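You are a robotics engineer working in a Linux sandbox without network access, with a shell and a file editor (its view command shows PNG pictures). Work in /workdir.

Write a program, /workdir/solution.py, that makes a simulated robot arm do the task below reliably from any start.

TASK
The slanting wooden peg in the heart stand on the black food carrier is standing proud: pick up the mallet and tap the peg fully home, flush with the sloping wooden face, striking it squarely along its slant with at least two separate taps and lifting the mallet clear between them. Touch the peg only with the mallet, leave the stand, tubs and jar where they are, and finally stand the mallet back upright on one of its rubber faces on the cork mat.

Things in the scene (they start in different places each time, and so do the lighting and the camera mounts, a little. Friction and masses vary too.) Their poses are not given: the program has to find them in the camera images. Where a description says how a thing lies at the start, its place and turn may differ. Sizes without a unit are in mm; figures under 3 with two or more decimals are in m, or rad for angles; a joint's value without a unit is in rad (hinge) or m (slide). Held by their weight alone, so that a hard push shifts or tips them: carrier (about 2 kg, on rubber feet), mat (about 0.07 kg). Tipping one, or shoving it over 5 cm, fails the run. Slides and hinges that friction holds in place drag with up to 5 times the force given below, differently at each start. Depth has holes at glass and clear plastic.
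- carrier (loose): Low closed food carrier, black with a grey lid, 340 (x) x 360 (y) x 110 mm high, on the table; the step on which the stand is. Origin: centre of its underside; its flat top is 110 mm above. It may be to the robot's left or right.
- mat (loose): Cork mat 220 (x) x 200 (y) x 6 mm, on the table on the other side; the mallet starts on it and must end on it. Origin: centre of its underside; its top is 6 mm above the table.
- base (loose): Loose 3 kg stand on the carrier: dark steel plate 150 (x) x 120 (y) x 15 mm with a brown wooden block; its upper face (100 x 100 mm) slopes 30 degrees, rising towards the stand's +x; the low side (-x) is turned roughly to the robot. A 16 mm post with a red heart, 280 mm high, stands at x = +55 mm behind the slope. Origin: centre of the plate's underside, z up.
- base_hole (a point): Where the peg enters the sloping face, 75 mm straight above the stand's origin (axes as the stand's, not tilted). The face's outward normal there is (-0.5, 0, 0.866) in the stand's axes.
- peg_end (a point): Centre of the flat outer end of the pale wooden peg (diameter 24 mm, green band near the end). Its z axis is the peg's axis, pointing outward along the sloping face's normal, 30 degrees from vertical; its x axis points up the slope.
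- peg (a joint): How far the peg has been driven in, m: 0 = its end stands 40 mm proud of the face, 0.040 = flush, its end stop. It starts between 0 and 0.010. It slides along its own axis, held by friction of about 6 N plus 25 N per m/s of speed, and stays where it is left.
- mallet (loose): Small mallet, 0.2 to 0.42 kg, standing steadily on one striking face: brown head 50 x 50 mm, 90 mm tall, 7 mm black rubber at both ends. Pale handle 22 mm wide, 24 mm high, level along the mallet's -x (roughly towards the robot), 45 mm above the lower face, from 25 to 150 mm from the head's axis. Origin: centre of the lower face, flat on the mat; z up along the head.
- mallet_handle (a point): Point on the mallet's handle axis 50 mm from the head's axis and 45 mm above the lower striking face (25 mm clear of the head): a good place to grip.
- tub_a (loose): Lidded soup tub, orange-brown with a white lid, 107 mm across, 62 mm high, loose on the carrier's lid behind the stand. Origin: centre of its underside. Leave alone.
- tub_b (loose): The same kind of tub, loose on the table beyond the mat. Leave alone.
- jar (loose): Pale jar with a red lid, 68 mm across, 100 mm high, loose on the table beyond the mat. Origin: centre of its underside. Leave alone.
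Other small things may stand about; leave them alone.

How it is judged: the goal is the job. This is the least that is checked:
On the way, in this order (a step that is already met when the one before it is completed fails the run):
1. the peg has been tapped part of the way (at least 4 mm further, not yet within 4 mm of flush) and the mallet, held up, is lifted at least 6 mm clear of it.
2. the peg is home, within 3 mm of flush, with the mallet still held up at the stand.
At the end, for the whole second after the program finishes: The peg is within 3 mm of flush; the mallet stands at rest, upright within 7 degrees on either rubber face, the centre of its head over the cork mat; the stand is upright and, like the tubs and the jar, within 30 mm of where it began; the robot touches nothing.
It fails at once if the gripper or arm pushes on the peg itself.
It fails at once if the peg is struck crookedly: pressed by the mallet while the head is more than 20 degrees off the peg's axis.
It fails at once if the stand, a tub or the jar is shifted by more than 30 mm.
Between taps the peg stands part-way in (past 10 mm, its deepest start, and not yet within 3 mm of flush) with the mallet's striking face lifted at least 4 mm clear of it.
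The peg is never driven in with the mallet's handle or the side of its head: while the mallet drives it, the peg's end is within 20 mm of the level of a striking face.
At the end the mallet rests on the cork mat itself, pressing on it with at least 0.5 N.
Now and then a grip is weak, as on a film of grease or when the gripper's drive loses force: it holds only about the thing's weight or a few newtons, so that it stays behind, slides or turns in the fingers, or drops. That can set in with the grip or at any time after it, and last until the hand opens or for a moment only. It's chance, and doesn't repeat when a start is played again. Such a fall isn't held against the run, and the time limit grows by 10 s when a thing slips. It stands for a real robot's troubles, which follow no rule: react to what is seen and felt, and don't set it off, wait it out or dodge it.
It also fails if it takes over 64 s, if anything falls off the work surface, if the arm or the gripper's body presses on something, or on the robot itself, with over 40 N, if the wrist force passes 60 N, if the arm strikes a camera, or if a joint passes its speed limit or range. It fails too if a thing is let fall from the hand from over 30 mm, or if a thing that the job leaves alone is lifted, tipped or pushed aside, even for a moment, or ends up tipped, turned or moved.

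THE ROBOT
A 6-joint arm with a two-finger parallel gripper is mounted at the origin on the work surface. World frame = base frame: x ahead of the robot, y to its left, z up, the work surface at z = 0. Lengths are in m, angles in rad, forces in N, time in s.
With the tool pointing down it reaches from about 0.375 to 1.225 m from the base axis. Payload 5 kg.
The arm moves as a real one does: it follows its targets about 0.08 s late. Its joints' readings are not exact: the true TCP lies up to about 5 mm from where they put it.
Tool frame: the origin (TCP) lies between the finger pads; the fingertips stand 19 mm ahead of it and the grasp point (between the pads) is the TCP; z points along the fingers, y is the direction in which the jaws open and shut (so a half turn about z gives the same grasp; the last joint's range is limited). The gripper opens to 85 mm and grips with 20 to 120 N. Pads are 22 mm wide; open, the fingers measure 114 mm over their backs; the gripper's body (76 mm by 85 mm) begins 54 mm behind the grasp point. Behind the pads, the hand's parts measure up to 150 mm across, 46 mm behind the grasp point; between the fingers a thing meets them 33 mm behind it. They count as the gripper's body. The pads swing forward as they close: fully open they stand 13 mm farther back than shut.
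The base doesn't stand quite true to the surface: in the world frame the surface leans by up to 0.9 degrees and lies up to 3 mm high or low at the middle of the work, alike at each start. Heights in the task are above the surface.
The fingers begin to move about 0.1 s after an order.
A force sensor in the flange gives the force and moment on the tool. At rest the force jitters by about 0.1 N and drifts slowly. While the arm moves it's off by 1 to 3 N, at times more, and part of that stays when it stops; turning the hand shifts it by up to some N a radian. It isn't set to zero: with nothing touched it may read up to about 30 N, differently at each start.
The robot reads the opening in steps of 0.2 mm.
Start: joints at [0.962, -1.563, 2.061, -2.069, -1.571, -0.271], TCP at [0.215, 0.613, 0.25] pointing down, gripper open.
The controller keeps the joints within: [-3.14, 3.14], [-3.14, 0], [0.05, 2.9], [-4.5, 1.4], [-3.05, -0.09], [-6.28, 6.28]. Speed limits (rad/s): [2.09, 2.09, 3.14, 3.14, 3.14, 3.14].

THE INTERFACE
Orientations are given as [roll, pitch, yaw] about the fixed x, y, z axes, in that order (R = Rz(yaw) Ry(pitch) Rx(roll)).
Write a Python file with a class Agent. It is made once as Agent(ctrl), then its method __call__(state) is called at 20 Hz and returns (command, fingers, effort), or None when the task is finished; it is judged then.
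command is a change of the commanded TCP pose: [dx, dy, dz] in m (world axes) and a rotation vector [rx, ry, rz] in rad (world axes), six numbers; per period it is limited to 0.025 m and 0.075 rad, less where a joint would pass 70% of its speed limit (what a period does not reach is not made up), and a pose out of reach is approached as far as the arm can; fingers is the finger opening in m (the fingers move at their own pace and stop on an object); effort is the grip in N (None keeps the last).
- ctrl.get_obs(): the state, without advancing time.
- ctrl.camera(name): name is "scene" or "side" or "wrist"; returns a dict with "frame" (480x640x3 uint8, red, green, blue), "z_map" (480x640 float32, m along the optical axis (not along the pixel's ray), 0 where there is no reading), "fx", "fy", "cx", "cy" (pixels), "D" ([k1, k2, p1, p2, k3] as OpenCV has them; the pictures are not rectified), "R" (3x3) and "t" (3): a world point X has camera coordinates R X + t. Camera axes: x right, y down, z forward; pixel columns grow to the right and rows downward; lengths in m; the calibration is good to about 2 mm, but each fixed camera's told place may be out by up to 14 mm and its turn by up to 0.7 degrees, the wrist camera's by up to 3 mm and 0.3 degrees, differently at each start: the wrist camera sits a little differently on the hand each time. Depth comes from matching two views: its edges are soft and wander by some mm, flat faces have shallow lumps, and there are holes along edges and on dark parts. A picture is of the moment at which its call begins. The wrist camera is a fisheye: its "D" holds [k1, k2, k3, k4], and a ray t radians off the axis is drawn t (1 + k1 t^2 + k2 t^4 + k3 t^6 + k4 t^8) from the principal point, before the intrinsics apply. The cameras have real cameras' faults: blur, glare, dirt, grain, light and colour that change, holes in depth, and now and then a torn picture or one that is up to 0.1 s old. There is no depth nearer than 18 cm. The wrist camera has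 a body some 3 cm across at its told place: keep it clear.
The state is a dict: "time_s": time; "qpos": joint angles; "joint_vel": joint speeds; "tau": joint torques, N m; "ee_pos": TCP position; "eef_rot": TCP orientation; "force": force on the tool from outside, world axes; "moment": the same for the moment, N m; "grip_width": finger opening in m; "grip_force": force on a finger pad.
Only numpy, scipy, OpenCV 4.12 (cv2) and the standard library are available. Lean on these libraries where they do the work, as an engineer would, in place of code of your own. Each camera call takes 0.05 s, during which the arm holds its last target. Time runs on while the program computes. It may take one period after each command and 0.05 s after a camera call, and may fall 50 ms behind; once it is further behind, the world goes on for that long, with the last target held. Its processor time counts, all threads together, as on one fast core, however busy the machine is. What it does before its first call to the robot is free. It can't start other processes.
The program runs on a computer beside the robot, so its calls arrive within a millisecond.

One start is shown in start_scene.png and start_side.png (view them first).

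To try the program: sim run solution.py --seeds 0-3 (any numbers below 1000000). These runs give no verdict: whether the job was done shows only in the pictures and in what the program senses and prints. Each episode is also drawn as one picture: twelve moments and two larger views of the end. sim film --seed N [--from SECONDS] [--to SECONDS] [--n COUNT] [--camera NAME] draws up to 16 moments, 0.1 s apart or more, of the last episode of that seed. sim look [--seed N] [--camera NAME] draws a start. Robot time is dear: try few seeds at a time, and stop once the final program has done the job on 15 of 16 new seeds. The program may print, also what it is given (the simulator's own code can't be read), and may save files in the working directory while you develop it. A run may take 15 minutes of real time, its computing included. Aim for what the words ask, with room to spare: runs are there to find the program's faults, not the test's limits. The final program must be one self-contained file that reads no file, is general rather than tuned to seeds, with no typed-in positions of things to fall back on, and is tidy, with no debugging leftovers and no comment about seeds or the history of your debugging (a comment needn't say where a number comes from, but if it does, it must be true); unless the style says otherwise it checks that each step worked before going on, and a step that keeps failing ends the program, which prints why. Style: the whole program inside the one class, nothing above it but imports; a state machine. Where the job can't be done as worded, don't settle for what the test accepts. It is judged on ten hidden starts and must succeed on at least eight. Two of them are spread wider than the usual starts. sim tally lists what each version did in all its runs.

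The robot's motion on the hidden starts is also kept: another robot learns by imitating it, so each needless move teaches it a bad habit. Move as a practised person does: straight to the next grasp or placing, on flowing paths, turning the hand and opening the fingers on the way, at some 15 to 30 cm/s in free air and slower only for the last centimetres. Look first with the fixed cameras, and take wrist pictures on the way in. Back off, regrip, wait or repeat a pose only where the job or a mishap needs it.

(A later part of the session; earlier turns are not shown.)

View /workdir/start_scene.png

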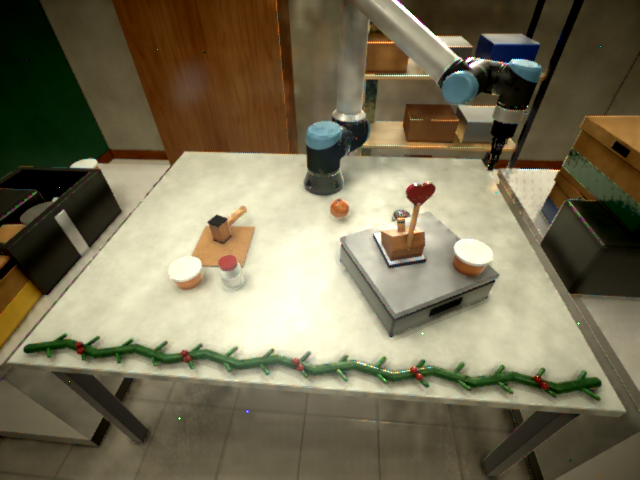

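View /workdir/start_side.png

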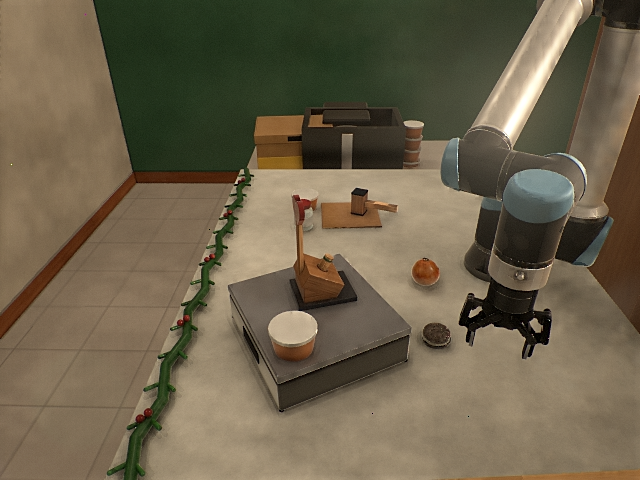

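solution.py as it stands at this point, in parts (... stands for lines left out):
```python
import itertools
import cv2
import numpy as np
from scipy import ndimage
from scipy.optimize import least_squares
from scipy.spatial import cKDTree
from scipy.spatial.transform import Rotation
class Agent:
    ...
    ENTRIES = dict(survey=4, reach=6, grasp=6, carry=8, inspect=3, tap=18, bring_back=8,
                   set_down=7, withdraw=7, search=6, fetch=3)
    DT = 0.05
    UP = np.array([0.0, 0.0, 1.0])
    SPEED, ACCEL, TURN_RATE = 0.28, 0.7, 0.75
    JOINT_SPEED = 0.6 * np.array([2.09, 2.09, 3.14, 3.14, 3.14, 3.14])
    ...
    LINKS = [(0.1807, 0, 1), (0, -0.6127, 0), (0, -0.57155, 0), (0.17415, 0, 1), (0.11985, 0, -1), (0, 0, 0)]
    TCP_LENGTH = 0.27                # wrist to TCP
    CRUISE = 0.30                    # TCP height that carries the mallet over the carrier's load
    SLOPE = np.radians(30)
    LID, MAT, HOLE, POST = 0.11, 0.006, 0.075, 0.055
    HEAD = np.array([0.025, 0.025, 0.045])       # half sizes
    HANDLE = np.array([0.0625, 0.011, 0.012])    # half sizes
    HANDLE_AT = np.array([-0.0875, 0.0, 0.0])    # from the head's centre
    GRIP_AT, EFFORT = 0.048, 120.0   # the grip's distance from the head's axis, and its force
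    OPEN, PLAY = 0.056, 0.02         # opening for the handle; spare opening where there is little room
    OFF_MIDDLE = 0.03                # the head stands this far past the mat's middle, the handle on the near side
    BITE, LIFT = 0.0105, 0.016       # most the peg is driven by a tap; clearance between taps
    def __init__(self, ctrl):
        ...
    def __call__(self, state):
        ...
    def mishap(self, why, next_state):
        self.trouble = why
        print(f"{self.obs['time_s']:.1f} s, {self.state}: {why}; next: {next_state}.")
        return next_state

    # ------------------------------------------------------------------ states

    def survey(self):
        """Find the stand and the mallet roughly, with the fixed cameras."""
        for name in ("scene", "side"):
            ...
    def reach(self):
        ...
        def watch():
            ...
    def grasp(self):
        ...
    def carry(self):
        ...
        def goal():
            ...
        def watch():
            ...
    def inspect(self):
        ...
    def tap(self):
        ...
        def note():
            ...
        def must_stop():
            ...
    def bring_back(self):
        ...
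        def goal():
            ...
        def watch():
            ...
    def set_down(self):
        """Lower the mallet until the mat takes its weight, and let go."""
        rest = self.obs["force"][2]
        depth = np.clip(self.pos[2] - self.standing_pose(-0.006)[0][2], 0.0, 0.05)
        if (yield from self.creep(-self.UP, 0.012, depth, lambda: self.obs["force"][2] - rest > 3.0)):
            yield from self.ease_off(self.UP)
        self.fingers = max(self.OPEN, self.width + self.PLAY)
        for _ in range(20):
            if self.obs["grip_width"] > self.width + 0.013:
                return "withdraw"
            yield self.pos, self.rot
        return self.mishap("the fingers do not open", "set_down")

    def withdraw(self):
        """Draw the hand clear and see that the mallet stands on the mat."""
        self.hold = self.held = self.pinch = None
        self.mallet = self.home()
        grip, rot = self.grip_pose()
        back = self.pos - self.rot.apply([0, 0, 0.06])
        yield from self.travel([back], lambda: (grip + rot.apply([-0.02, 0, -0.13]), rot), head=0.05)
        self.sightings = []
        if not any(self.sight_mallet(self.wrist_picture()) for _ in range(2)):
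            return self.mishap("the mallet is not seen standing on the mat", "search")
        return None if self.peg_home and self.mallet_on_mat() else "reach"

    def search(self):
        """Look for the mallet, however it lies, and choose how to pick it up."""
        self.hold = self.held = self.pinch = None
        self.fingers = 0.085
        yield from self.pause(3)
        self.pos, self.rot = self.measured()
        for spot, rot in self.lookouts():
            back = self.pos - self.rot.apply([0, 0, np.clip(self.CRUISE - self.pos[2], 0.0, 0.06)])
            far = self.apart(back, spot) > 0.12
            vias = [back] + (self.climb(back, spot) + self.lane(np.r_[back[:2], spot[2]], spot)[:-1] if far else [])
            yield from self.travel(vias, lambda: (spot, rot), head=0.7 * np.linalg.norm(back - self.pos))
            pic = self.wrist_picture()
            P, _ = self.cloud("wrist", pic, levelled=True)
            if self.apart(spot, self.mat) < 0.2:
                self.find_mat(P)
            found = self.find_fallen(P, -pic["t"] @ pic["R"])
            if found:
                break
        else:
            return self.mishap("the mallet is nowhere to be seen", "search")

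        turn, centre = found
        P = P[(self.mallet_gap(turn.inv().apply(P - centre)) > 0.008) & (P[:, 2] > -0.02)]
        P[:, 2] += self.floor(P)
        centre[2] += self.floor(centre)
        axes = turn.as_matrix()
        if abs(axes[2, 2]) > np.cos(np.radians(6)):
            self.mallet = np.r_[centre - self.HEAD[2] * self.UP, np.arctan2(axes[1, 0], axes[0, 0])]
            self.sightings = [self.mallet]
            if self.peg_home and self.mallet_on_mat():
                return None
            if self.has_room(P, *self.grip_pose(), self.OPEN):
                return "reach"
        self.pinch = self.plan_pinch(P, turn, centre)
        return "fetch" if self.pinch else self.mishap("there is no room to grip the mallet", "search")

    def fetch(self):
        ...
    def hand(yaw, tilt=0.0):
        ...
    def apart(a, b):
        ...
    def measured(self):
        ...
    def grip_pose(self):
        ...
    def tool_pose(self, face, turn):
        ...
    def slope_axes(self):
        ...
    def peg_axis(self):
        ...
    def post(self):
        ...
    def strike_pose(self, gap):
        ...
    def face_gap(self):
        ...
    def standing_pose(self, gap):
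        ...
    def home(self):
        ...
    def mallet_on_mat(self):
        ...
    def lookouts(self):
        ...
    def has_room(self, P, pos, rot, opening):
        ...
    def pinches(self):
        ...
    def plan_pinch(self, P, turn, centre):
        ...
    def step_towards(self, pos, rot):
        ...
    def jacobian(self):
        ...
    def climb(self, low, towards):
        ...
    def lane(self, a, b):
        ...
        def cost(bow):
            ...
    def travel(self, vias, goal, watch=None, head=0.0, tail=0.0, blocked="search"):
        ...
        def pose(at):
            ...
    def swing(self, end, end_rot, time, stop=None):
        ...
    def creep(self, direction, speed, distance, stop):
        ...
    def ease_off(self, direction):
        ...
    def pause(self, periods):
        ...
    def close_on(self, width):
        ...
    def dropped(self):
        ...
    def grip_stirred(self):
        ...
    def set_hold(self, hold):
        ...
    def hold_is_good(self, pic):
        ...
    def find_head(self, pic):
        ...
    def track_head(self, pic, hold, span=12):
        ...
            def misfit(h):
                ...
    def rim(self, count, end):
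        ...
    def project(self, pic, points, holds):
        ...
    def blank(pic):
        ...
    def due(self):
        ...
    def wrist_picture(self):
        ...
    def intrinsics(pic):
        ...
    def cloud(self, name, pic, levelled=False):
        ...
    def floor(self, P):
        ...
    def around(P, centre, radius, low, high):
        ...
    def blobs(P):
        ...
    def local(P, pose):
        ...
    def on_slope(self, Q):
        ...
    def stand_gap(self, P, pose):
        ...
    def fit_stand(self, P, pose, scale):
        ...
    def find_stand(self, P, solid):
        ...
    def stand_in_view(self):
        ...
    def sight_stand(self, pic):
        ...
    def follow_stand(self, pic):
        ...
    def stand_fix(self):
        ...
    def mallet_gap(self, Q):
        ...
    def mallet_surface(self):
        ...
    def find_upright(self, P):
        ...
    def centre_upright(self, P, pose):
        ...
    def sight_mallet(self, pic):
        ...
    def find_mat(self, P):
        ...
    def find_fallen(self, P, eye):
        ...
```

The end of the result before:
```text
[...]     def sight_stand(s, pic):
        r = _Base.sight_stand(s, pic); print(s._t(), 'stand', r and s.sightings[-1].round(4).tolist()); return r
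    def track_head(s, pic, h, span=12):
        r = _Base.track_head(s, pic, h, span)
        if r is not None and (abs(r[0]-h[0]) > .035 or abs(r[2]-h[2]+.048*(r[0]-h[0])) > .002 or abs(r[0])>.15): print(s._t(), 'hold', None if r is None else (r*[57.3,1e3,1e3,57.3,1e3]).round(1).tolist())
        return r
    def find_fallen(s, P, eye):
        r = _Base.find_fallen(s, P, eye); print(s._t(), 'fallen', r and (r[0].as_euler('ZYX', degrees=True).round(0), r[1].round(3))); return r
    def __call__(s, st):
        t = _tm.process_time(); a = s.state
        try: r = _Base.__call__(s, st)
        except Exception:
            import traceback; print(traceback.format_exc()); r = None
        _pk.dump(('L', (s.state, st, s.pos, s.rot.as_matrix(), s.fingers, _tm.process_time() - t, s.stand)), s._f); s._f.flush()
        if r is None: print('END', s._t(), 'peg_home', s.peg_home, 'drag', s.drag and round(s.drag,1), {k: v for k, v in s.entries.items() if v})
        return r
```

```bash
cd /workdir && sed -n 612,728p solution.py; sim tally | tail -30
```

```text
        self.checked_width = self.obs["grip_width"]
        attempts = (lambda: self.track_head(pic, self.hold, span=3), lambda: self.track_head(pic, self.hold),
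                    lambda: self.find_head(pic)[0], lambda: self.track_head(self.wrist_picture(), self.hold))
        hold = self.hold = next((fit for fit in (attempt() for attempt in attempts) if fit is not None), None)
        if hold is None:
            return False
        droop, along, sag = (hold - self.planned_hold)[:3]
        change = max(abs(droop) / 0.05, abs(along) / 0.005, abs(sag + droop * hold[1]) / 0.003)
        self.slips += change > 1.0
        if change > 0.5:
            self.set_hold(hold)
        return self.slips < 3 and abs(hold[0]) < 0.18 and 0.036 < hold[1] < 0.07 and abs(hold[2]) < 0.008

    def find_head(self, pic):
        """Find the head afresh from its outline: it is too near to have depth, and leaves a blank there.

        Returns the hold that the edges confirm (or None) and the outline's own, rough guess.
        """
        blank = self.blank(pic)
        inside = cv2.distanceTransform(blank, cv2.DIST_L2, 3) - cv2.distanceTransform(1 - blank, cv2.DIST_L2, 3)
        holds = np.mgrid[-0.5:1.3:0.06, 0.03:0.12:0.002, -0.01:0.021:0.005, 0:1, 0:1].reshape(5, -1).T
        uv = self.project(pic, np.vstack([self.rim(5, -1), self.rim(5, 1)[:2]]), holds)
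        d = ndimage.map_coordinates(inside, [uv[..., 1], uv[..., 0]], order=0, mode="nearest")
        outline = np.c_[d[:, 0], np.minimum(d[:, 1], d[:, 5])]
        cost = np.minimum(np.abs(outline), 6).mean(1) + 3 * np.maximum(-d, 0).mean((1, 2))
        cost += 30 * np.abs(holds[:, 2]) + 30 * np.abs(holds[:, 1] - self.GRIP_AT)
        ranked = holds[np.argsort(cost)]
        guesses = ranked[np.sort(np.unique(ranked[:, 0] // 0.15, return_index=True)[1])[:4]]    # unlike in droop
        fits = (self.track_head(pic, guess) for guess in guesses)
        return next((fit for fit in fits if fit is not None), None), guesses[0]

    def track_head(self, pic, hold, span=12):
        """Fit the four edges of the head's upper face, up to `span` pixels from `hold`'s. None if not found."""
        image = np.dstack([np.sqrt(pic["frame"], dtype=np.float32), self.blank(pic).astype(np.float32)])
        rim = self.rim(36, -1)
        middles = rim.reshape(4, 6, 6, 3).mean(2)
        for within in (span, min(span, 5)):
            uv = self.project(pic, rim, hold)[0]
            across = np.gradient(uv, axis=1)[..., ::-1] * [1, -1]
            across /= np.linalg.norm(across, axis=-1, keepdims=True)
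            offsets = np.arange(-within - 1, within + 1.1, 0.5)
            probes = (uv[:, :, None] + across[:, :, None] * offsets[:, None]).reshape(144, -1, 2)
            profiles = cv2.remap(image, probes.astype(np.float32), None, cv2.INTER_LINEAR).reshape(24, 6, -1, 4).mean(1)
            contrast = np.linalg.norm(profiles[:, 4:] - profiles[:, :-4], axis=-1)
            seen, across = contrast.max(1) > 0.7, across.reshape(24, 6, 2).mean(1)
            edges = self.project(pic, middles, hold).reshape(24, 2) + across * offsets[2:-2][contrast.argmax(1), None]

            def misfit(h):
                miss = ((self.project(pic, middles, h).reshape(24, 2) - edges) * across).sum(1)
                return np.r_[miss * seen, h[2:] * [50, 10, 200]]

            fit = least_squares(misfit, hold, loss="cauchy", x_scale=[20, 1, 1, 20, 1], max_nfev=8)
            hold = fit.x
        per_edge = ((np.abs(fit.fun[:24]) < 1.2) & seen).reshape(4, 6).sum(1)
        u, v = self.project(pic, rim * [0.9, 0.9, 1], hold).round().astype(int).reshape(-1, 2).T
        solid = np.mean(pic["z_map"][v.clip(0, 479), u.clip(0, 639)] == 0) > 0.97
        return hold if solid and per_edge[:2].min() >= 3 and per_edge.sum() >= 15 else None

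    def rim(self, count, end):
        """Points on the four edges of the head's upper (-1) or lower (1) face, in the tool's axes."""
        u, w = np.linspace(-0.022, 0.022, count), np.full(count, self.HEAD[0])
        z = np.full(count, end * self.HEAD[2])
        return np.array([np.c_[u, w, z], np.c_[w, -u, z], np.c_[-u, -w, z], np.c_[-w, u, z]])

    def project(self, pic, points, holds):
        """Where the head's points appear in the wrist picture, for each of the holds."""
        droop, along, sag, yaw, side = np.atleast_2d(holds).T[..., None, None]
        x, y, z = points[..., 0] + along, points[..., 1], points[..., 2] + sag
        x, z = x * np.cos(droop) - z * np.sin(droop), x * np.sin(droop) + z * np.cos(droop)
        C = np.stack([x - yaw * y, y + yaw * x + side, z], -1) @ self.mount[0].T + self.mount[1]
        xy = C[..., :2] / C[..., 2:]
        return cv2.fisheye.distortPoints(xy.reshape(1, -1, 2), self.intrinsics(pic), np.array(pic["D"])).reshape(xy.shape)

    @staticmethod
    def blank(pic):
        return cv2.morphologyEx((pic["z_map"] == 0).astype(np.uint8), cv2.MORPH_OPEN, np.ones((5, 5), np.uint8))

    # ------------------------------------------------------------------ pictures and point clouds

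    def due(self):
        return self.obs["time_s"] - self.last_picture > 0.24

    def wrist_picture(self):
        self.last_picture = self.obs["time_s"]
        return self.ctrl.camera("wrist")

    @staticmethod
    def intrinsics(pic):
        return np.array([[pic["fx"], 0, pic["cx"]], [0, pic["fy"], pic["cy"]], [0, 0, 1]])

    def cloud(self, name, pic, levelled=False):
        """World points over the table, and which of them are solid rather than smears along depth edges.

        If `levelled`, the table's plane is fitted and z is the height above it.
        """
        step, lens = (2, cv2.fisheye) if name == "wrist" else (1, cv2)
        if name not in self.rays:
            uv = np.mgrid[0:480:step, 0:640:step][::-1].transpose(1, 2, 0).astype(float)
            xy = lens.undistortPoints(uv.reshape(-1, 1, 2), self.intrinsics(pic), np.array(pic["D"])).reshape(uv.shape)
            self.rays[name] = np.dstack([xy, np.ones(xy.shape[:2])]).astype(np.float32)
        z = pic["z_map"][::step, ::step]
        C = self.rays[name] * z[..., None]
        normal = np.cross(np.gradient(C, axis=0), np.gradient(C, axis=1))
        nc, nn, cc = (np.einsum("ijk,ijk->ij", a, b) for a, b in ((normal, C), (normal, normal), (C, C)))
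        P, solid = (C[z > 0] - pic["t"]) @ pic["R"], (nc ** 2 > 0.06 * nn * cc)[z > 0]
        radius = np.hypot(P[:, 0], P[:, 1])
        keep = (radius > 0.13) & (radius < 1.1) & (np.abs(P[:, 1]) < 0.8) & (np.abs(P[:, 2] - 0.2) < 0.25)
        keep &= P[:, 0] > (-0.1 if name == "wrist" else 0.2)
        P, solid = P[keep], solid[keep]
        if levelled:
            low = P[np.abs(P[:, 2]) < 0.04]
            low = low[::len(low) // 3000 + 1]
            A, on = np.c_[low[:, :2], np.ones(len(low))], np.ones(len(low), bool)
            for band in (0.015, 0.008, 0.005, 0.004, 0.003, 0.003):
                self.table = np.linalg.lstsq(A[on], low[on, 2], rcond=None)[0]
                on = np.abs(low[:, 2] - A @ self.table) < band
            P[:, 2] -= self.floor(P)
versions 1-12: 37 runs
version 13, dev.py: 1 runs, on seeds 13; peak wrist force 15 N, highest fall 1 mm, largest shift of a thing to be left alone 4 mm
version 14, dev.py: 1 runs, on seeds 15; peak wrist force 19 N, highest fall 0 mm, largest shift of a thing to be left alone 3 mm
version 15, dev.py: 1 runs, on seeds 16; peak wrist force 17 N, highest fall 0 mm, largest shift of a thing to be left alone 3 mm
version 16, dev.py: 1 runs, on seeds 17; peak wrist force 10 N, highest fall 65 mm, largest shift of a thing to be left alone 0 mm
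version 17, dev.py: 1 runs, on seeds 17; peak wrist force 61 N, highest fall 77 mm, largest shift of a thing to be left alone 1 mm
version 18, dev.py: 1 runs, on seeds 18; peak wrist force 17 N, highest fall 0 mm, largest shift of a thing to be left alone 3 mm
version 19, dev.py: 1 runs, on seeds 16; peak wrist force 17 N, highest fall 0 mm, largest shift of a thing to be left alone 3 mm
version 20, dev.py: 1 runs, on seeds 17; peak wrist force 10 N, highest fall 77 mm, largest shift of a thing to be left alone 0 mm
version 21, dev.py: 1 runs, on seeds 19; peak wrist force 7 N, highest fall 118 mm, largest shift of a thing to be left alone 142 mm
version 22, dev.py: 1 runs, on seeds 20; peak wrist force 19 N, highest fall 81 mm, largest shift of a thing to be left alone 5 mm
version 23, dev.py: 1 runs, on seeds 17; peak wrist force 16 N, highest fall 77 mm, largest shift of a thing to be left alone 1 mm
version 24, dev.py: 1 runs, on seeds 19; peak wrist force 32 N, highest fall 118 mm, largest shift of a thing to be left alone 142 mm
The program as it stands hasn't run.
```

```bash
cd /workdir && python3 - <<'E'
s=open('solution.py').read()
s=s.replace('''        """Lower the mallet until the mat takes its weight, and let go."""
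''','''        """Lower the mallet until the mat takes its weight, and let go."""
        if self.apart(self.pos, self.standing_pose(0.0)[0]) > 0.04:
            return self.mishap("the mallet is not yet over the mat", "bring_back")
''')
s=s.replace('''        return None if self.peg_home and self.mallet_on_mat() else "reach"
''','''        return self.finish() if self.peg_home and self.mallet_on_mat() else "reach"
''')
s=s.replace('''            if self.peg_home and self.mallet_on_mat():
                return None
''','''            if self.peg_home and self.mallet_on_mat():
                return self.finish()
''')
s=s.replace('''        return next_state

''','''        return next_state

    def finish(self):
        print(f"Done in {self.entries['tap']} taps: the peg was {'seen flush' if self.peg_seen else 'felt home, but not seen'},"
              f" and the mallet stands {1000 * self.apart(self.mallet, self.mat):.0f} mm from the mat's middle.")

''',1)
open('solution.py','w').write(s)
E
python3 -m pyflakes solution.py 2>&1 | head; sim run solution.py --seeds 100-103
```

```text
seed 100: ran (16.17 s, 0.07 s of it while the program computed)
  peaks (forces smoothed over 0.04 s; joint_speed as a share of its limit): {'wrist_N': 14.5, 'joint_speed': 0.45}
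  printed:
    Done in 4 taps: the peg was seen flush, and the mallet stands 29 mm from the mat's middle.
seed 101: ran (15.42 s, 0.07 s of it while the program computed)
  peaks (forces smoothed over 0.04 s; joint_speed as a share of its limit): {'wrist_N': 13.57, 'joint_speed': 0.39}
  printed:
    Done in 3 taps: the peg was seen flush, and the mallet stands 27 mm from the mat's middle.
seed 102: ran (16.3 s, 0.05 s of it while the program computed)
  peaks (forces smoothed over 0.04 s; joint_speed as a share of its limit): {'wrist_N': 18.1, 'joint_speed': 0.57}
  printed:
    Done in 4 taps: the peg was seen flush, and the mallet stands 44 mm from the mat's middle.
seed 103: ran (16.47 s, 0.07 s of it while the program computed)
  peaks (forces smoothed over 0.04 s; joint_speed as a share of its limit): {'wrist_N': 17.03, 'joint_speed': 0.6}
  printed:
    Done in 4 taps: the peg was seen flush, and the mallet stands 36 mm from the mat's middle.
seed 100 drawn, picture: /workdir/pics/film_53_100.png
seed 101 drawn, picture: /workdir/pics/film_53_101.png
seed 102 drawn, picture: /workdir/pics/film_53_102.png
seed 103 drawn, picture: /workdir/pics/film_53_103.png
4 run
```

View /workdir/pics/film_53_100.png

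View /workdir/pics/film_53_102.png

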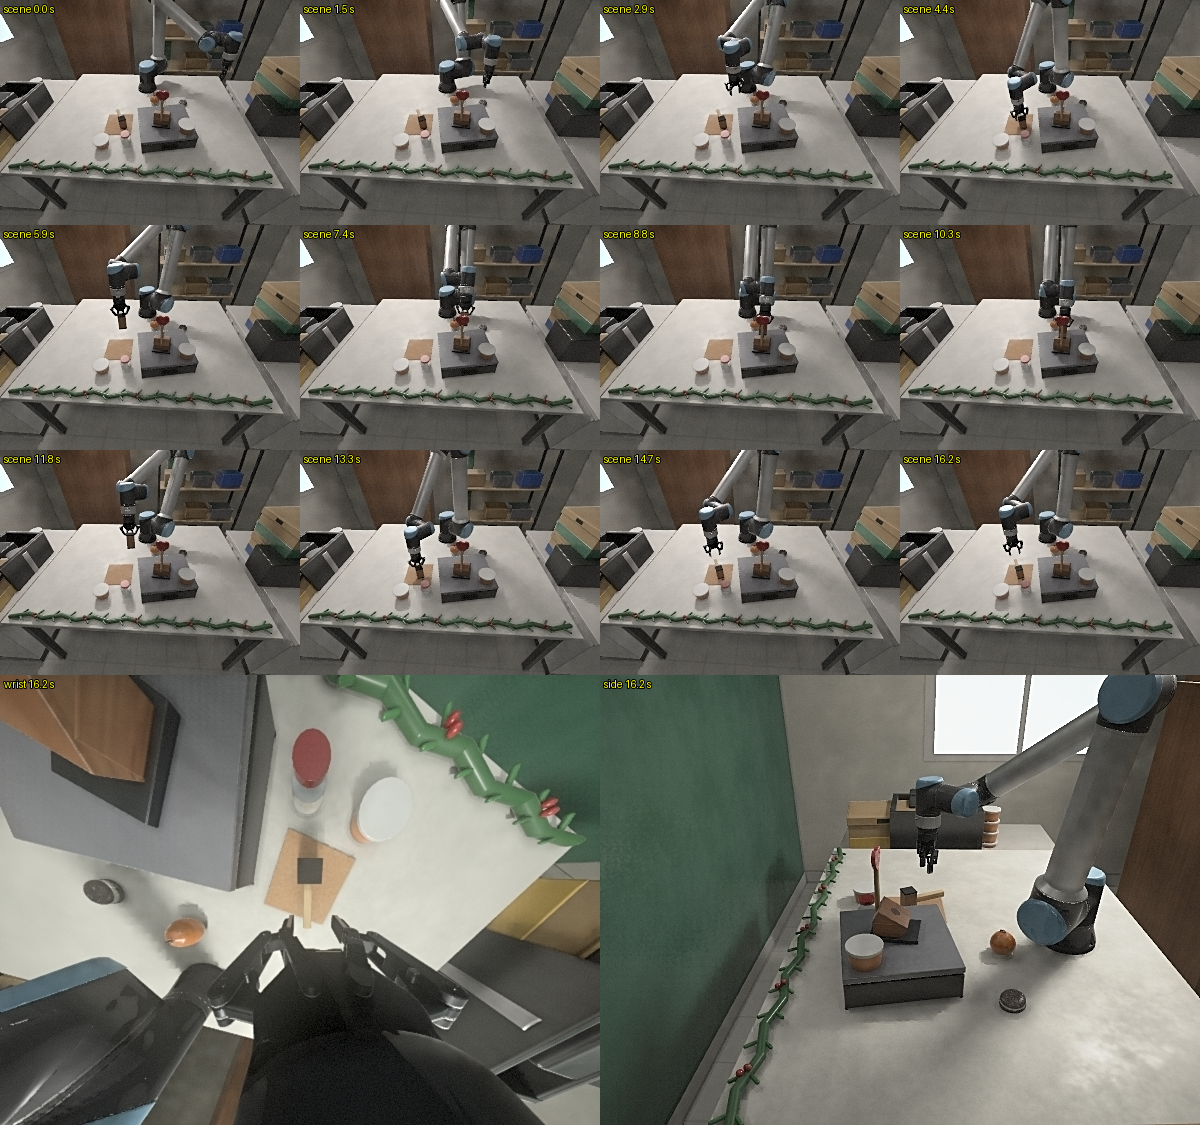

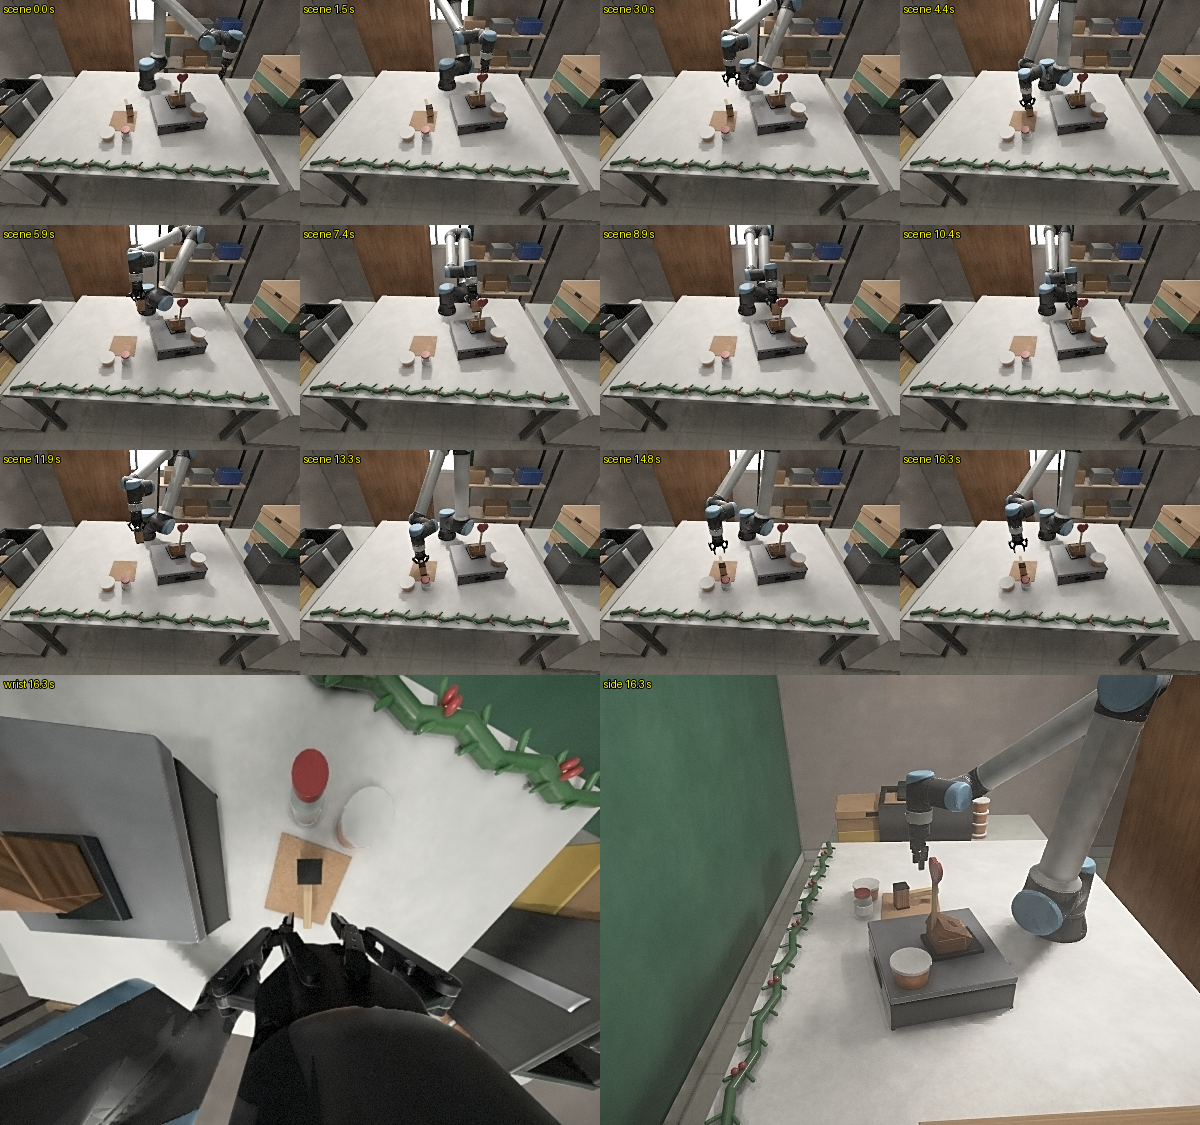

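```bash
cd /workdir && sim run solution.py --seeds 104-107
```

```text
seed 104: ran (16.56 s, 0.06 s of it while the program computed)
  peaks (forces smoothed over 0.04 s; joint_speed as a share of its limit): {'wrist_N': 13.28, 'joint_speed': 0.39}
  printed:
    Done in 4 taps: the peg was seen flush, and the mallet stands 36 mm from the mat's middle.
seed 105: ran (17.67 s, 0.07 s of it while the program computed)
  peaks (forces smoothed over 0.04 s; joint_speed as a share of its limit): {'wrist_N': 16.23, 'joint_speed': 0.49}
  printed:
    Done in 4 taps: the peg was seen flush, and the mallet stands 26 mm from the mat's middle.
seed 106: ran (16.57 s, 0.07 s of it while the program computed)
  peaks (forces smoothed over 0.04 s; joint_speed as a share of its limit): {'wrist_N': 21.02, 'joint_speed': 0.5}
  printed:
    Done in 4 taps: the peg was seen flush, and the mallet stands 32 mm from the mat's middle.
seed 107: ran (19.07 s, 0.07 s of it while the program computed)
  peaks (forces smoothed over 0.04 s; joint_speed as a share of its limit): {'wrist_N': 14.64, 'joint_speed': 0.45}
  printed:
    Done in 4 taps: the peg was seen flush, and the mallet stands 39 mm from the mat's middle.
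seed 104 drawn, picture: /workdir/pics/film_57_104.png
seed 105 drawn, picture: /workdir/pics/film_57_105.png
seed 106 drawn, picture: /workdir/pics/film_57_106.png
seed 107 drawn, picture: /workdir/pics/film_57_107.png
4 run
```

```bash
cd /workdir && sim run solution.py --seeds 108-111
```

View /workdir/pics/film_57_107.png

```text
seed 108: ran (17.95 s)
  peaks (forces smoothed over 0.04 s; joint_speed as a share of its limit): {'wrist_N': 18.51, 'joint_speed': 0.41}
  printed:
    Done in 4 taps: the peg was seen flush, and the mallet stands 37 mm from the mat's middle.
seed 109: ran (17.32 s, 0.07 s of it while the program computed)
  peaks (forces smoothed over 0.04 s; joint_speed as a share of its limit): {'wrist_N': 14.0, 'joint_speed': 0.43}
  printed:
    Done in 4 taps: the peg was seen flush, and the mallet stands 29 mm from the mat's middle.
seed 110: ran (15.22 s, 0.07 s of it while the program computed)
  peaks (forces smoothed over 0.04 s; joint_speed as a share of its limit): {'wrist_N': 17.97, 'joint_speed': 0.4}
  printed:
    Done in 3 taps: the peg was seen flush, and the mallet stands 34 mm from the mat's middle.
seed 111: ran (18.77 s, 0.07 s of it while the program computed)
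  peaks (forces smoothed over 0.04 s; joint_speed as a share of its limit): {'wrist_N': 16.02, 'joint_speed': 0.52}
  printed:
    Done in 4 taps: the peg was seen flush, and the mallet stands 23 mm from the mat's middle.
seed 108 drawn, picture: /workdir/pics/film_61_108.png
seed 109 drawn, picture: /workdir/pics/film_61_109.png
seed 110 drawn, picture: /workdir/pics/film_61_110.png
seed 111 drawn, picture: /workdir/pics/film_61_111.png
4 run
```

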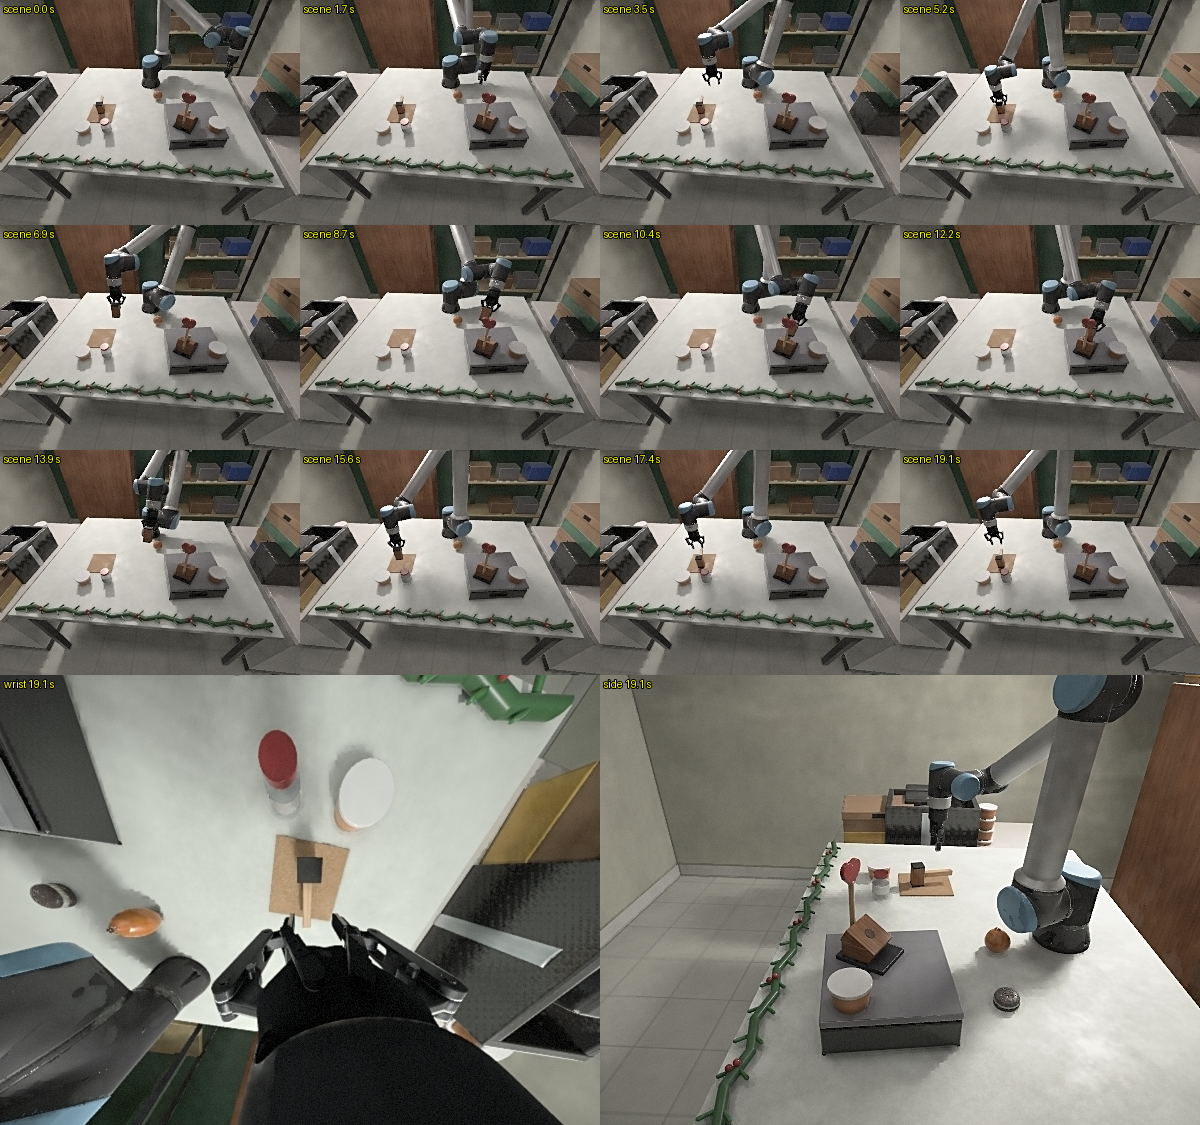

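```bash
cd /workdir && sim run solution.py --seeds 112-115; sim tally | tail -4
```

```text
seed 112: ran (16.6 s)
  peaks (forces smoothed over 0.04 s; joint_speed as a share of its limit): {'wrist_N': 13.78, 'joint_speed': 0.47}
  printed:
    Done in 4 taps: the peg was seen flush, and the mallet stands 35 mm from the mat's middle.
seed 113: ran (15.47 s, 0.07 s of it while the program computed)
  peaks (forces smoothed over 0.04 s; joint_speed as a share of its limit): {'wrist_N': 14.54, 'joint_speed': 0.35}
  printed:
    Done in 3 taps: the peg was seen flush, and the mallet stands 27 mm from the mat's middle.
seed 114: ran (16.17 s, 0.07 s of it while the program computed)
  peaks (forces smoothed over 0.04 s; joint_speed as a share of its limit): {'wrist_N': 14.26, 'joint_speed': 0.49}
  printed:
    Done in 3 taps: the peg was seen flush, and the mallet stands 36 mm from the mat's middle.
seed 115: ran (15.62 s, 0.07 s of it while the program computed)
  peaks (forces smoothed over 0.04 s; joint_speed as a share of its limit): {'wrist_N': 16.9, 'joint_speed': 0.68}
  printed:
    Done in 3 taps: the peg was seen flush, and the mallet stands 48 mm from the mat's middle.
seed 112 drawn, picture: /workdir/pics/film_65_112.png
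seed 113 drawn, picture: /workdir/pics/film_65_113.png
seed 114 drawn, picture: /workdir/pics/film_65_114.png
seed 115 drawn, picture: /workdir/pics/film_65_115.png
4 run
version 22, dev.py: 1 runs, on seeds 20; peak wrist force 19 N, highest fall 81 mm, largest shift of a thing to be left alone 5 mm
version 23, dev.py: 1 runs, on seeds 17; peak wrist force 16 N, highest fall 77 mm, largest shift of a thing to be left alone 1 mm
version 24, dev.py: 1 runs, on seeds 19; peak wrist force 32 N, highest fall 118 mm, largest shift of a thing to be left alone 142 mm
version 25, solution.py as it stands: 16 runs, on seeds 100-115; peak wrist force 21 N, highest fall 0 mm, largest shift of a thing to be left alone 5 mm
```

```bash
cd /workdir && python3 - <<'E'
import cv2,glob,numpy as np
t=[]
for s in range(100,116):
    im=cv2.imread(sorted(glob.glob(f'pics/film_*_{s}.png'))[-1])
    side=im[800:1050,780:1080]; w=im[780:1030,220:400]
    x=np.hstack([side,w]).copy(); cv2.putText(x,str(s),(5,20),0,.7,(0,255,255),2); t.append(x)
cv2.imwrite('m.png',np.vstack([np.hstack(t[i:i+4]) for i in range(0,16,4)]))
E
sim film --seed 107 --from 10.0 --to 13.0 --n 16 --camera side; grep -n -i "seed\|debug\|todo\|open(" solution.py; head -12 solution.py
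```

View /workdir/m.png

```text
picture: /workdir/pics/part_5_107.png
932:        seeds = P[np.unique((P // 0.015).astype(int), axis=0, return_index=True)[1]]
939:            centres = seeds - head.mean(0)
import itertools

import cv2
import numpy as np
from scipy import ndimage
from scipy.optimize import least_squares
from scipy.spatial import cKDTree
from scipy.spatial.transform import Rotation


class Agent:
    """Taps the slanting peg home with the mallet and stands the mallet back on the mat.
```

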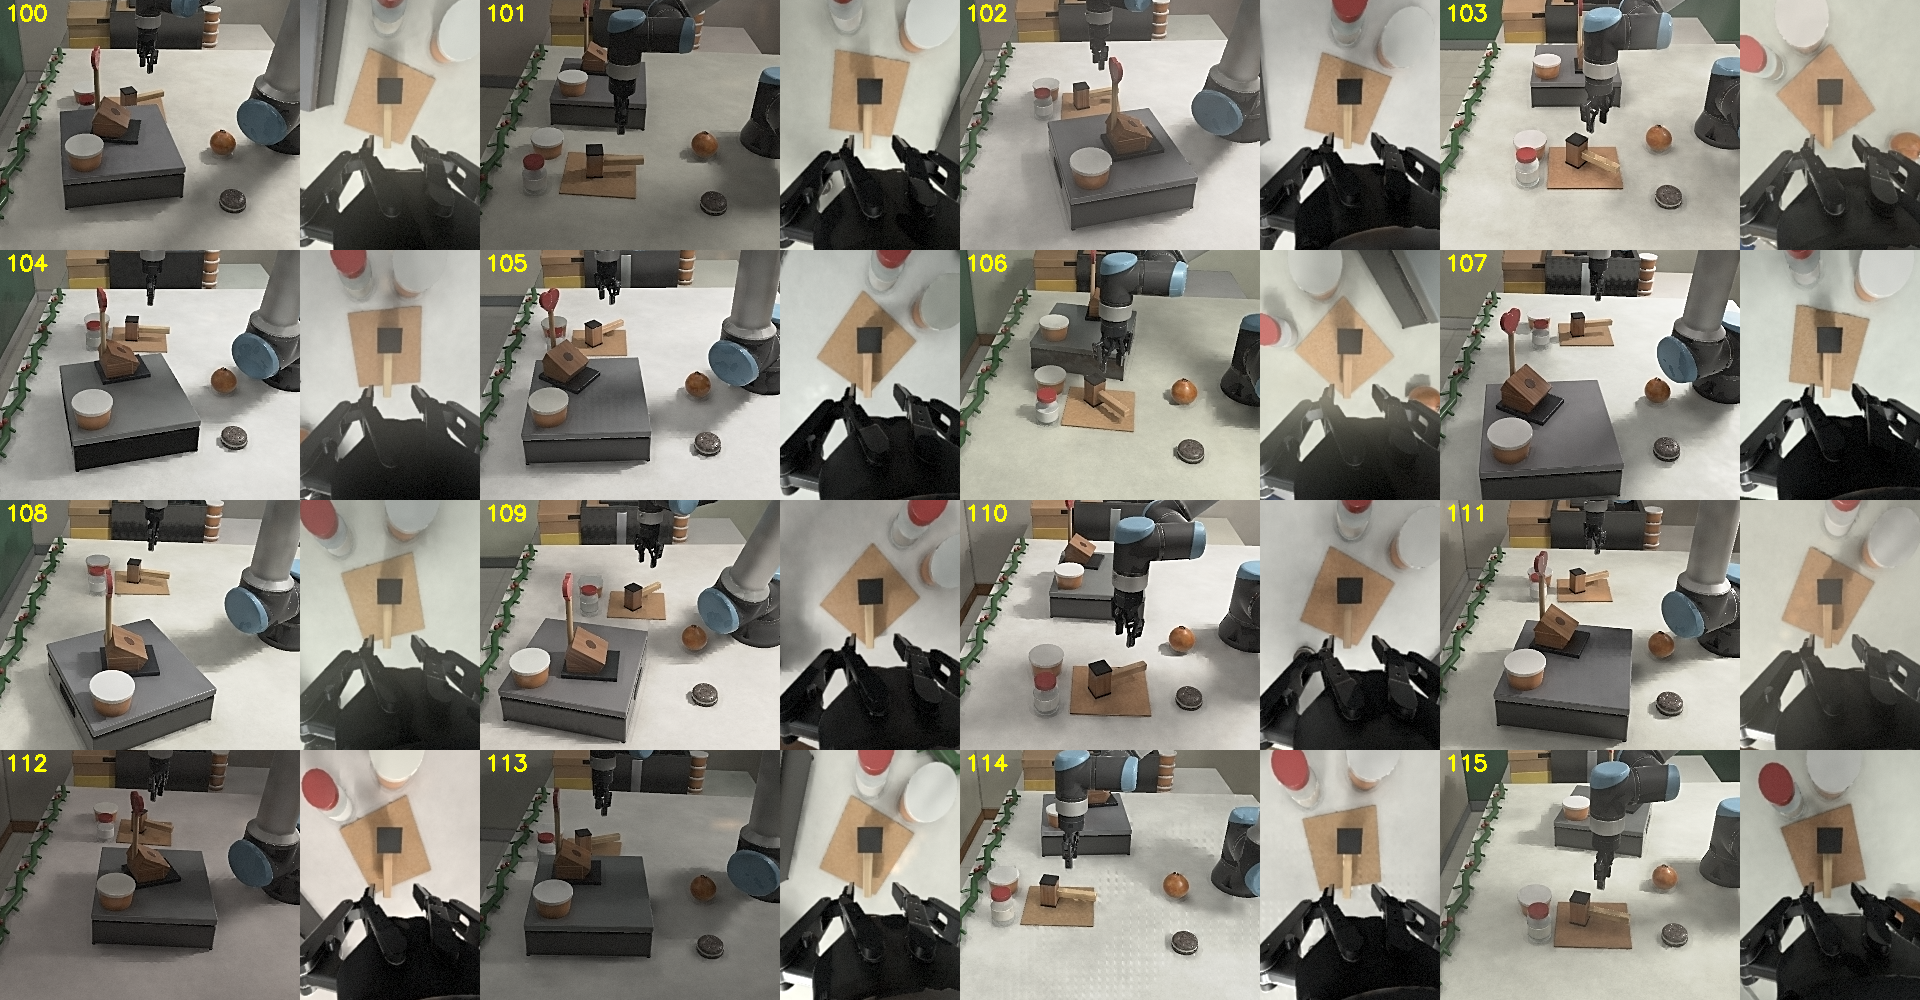

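View /workdir/pics/part_5_107.png

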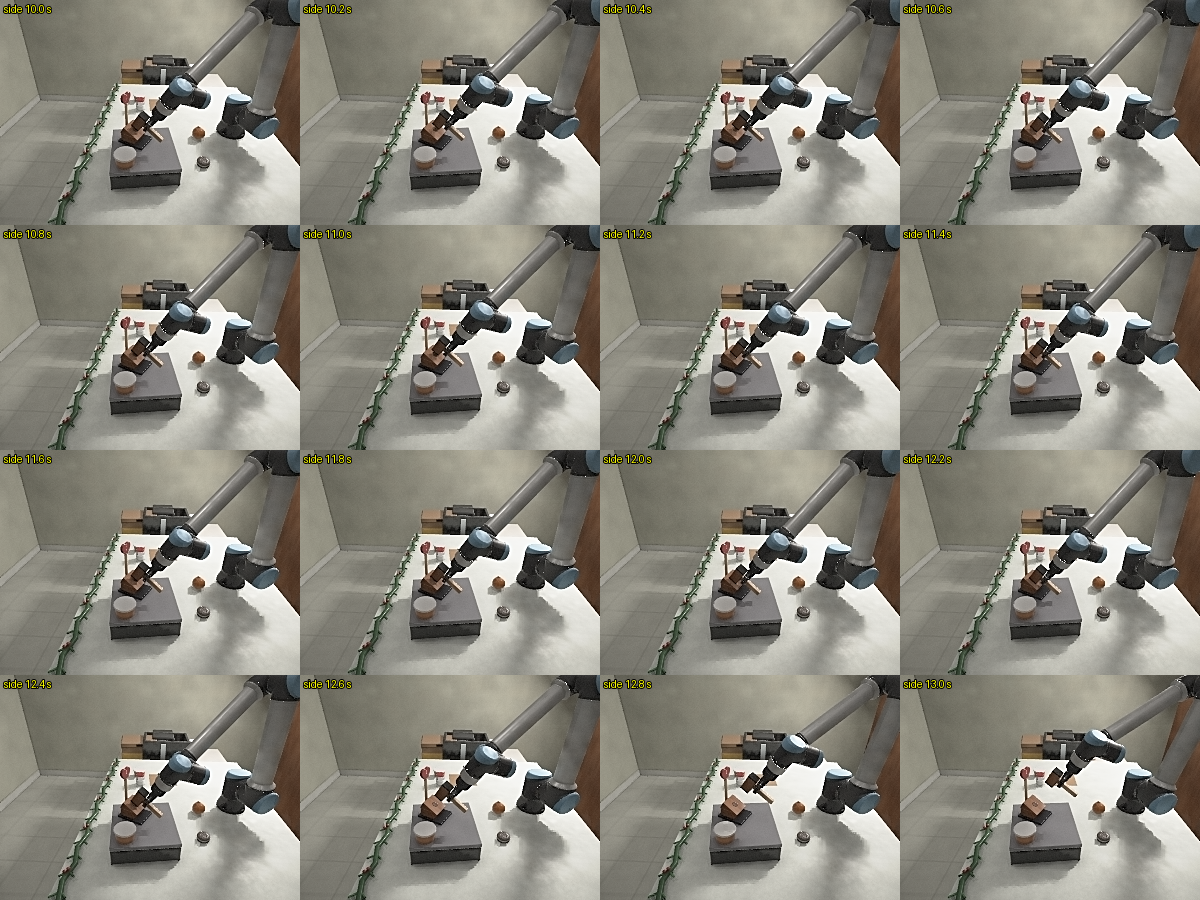

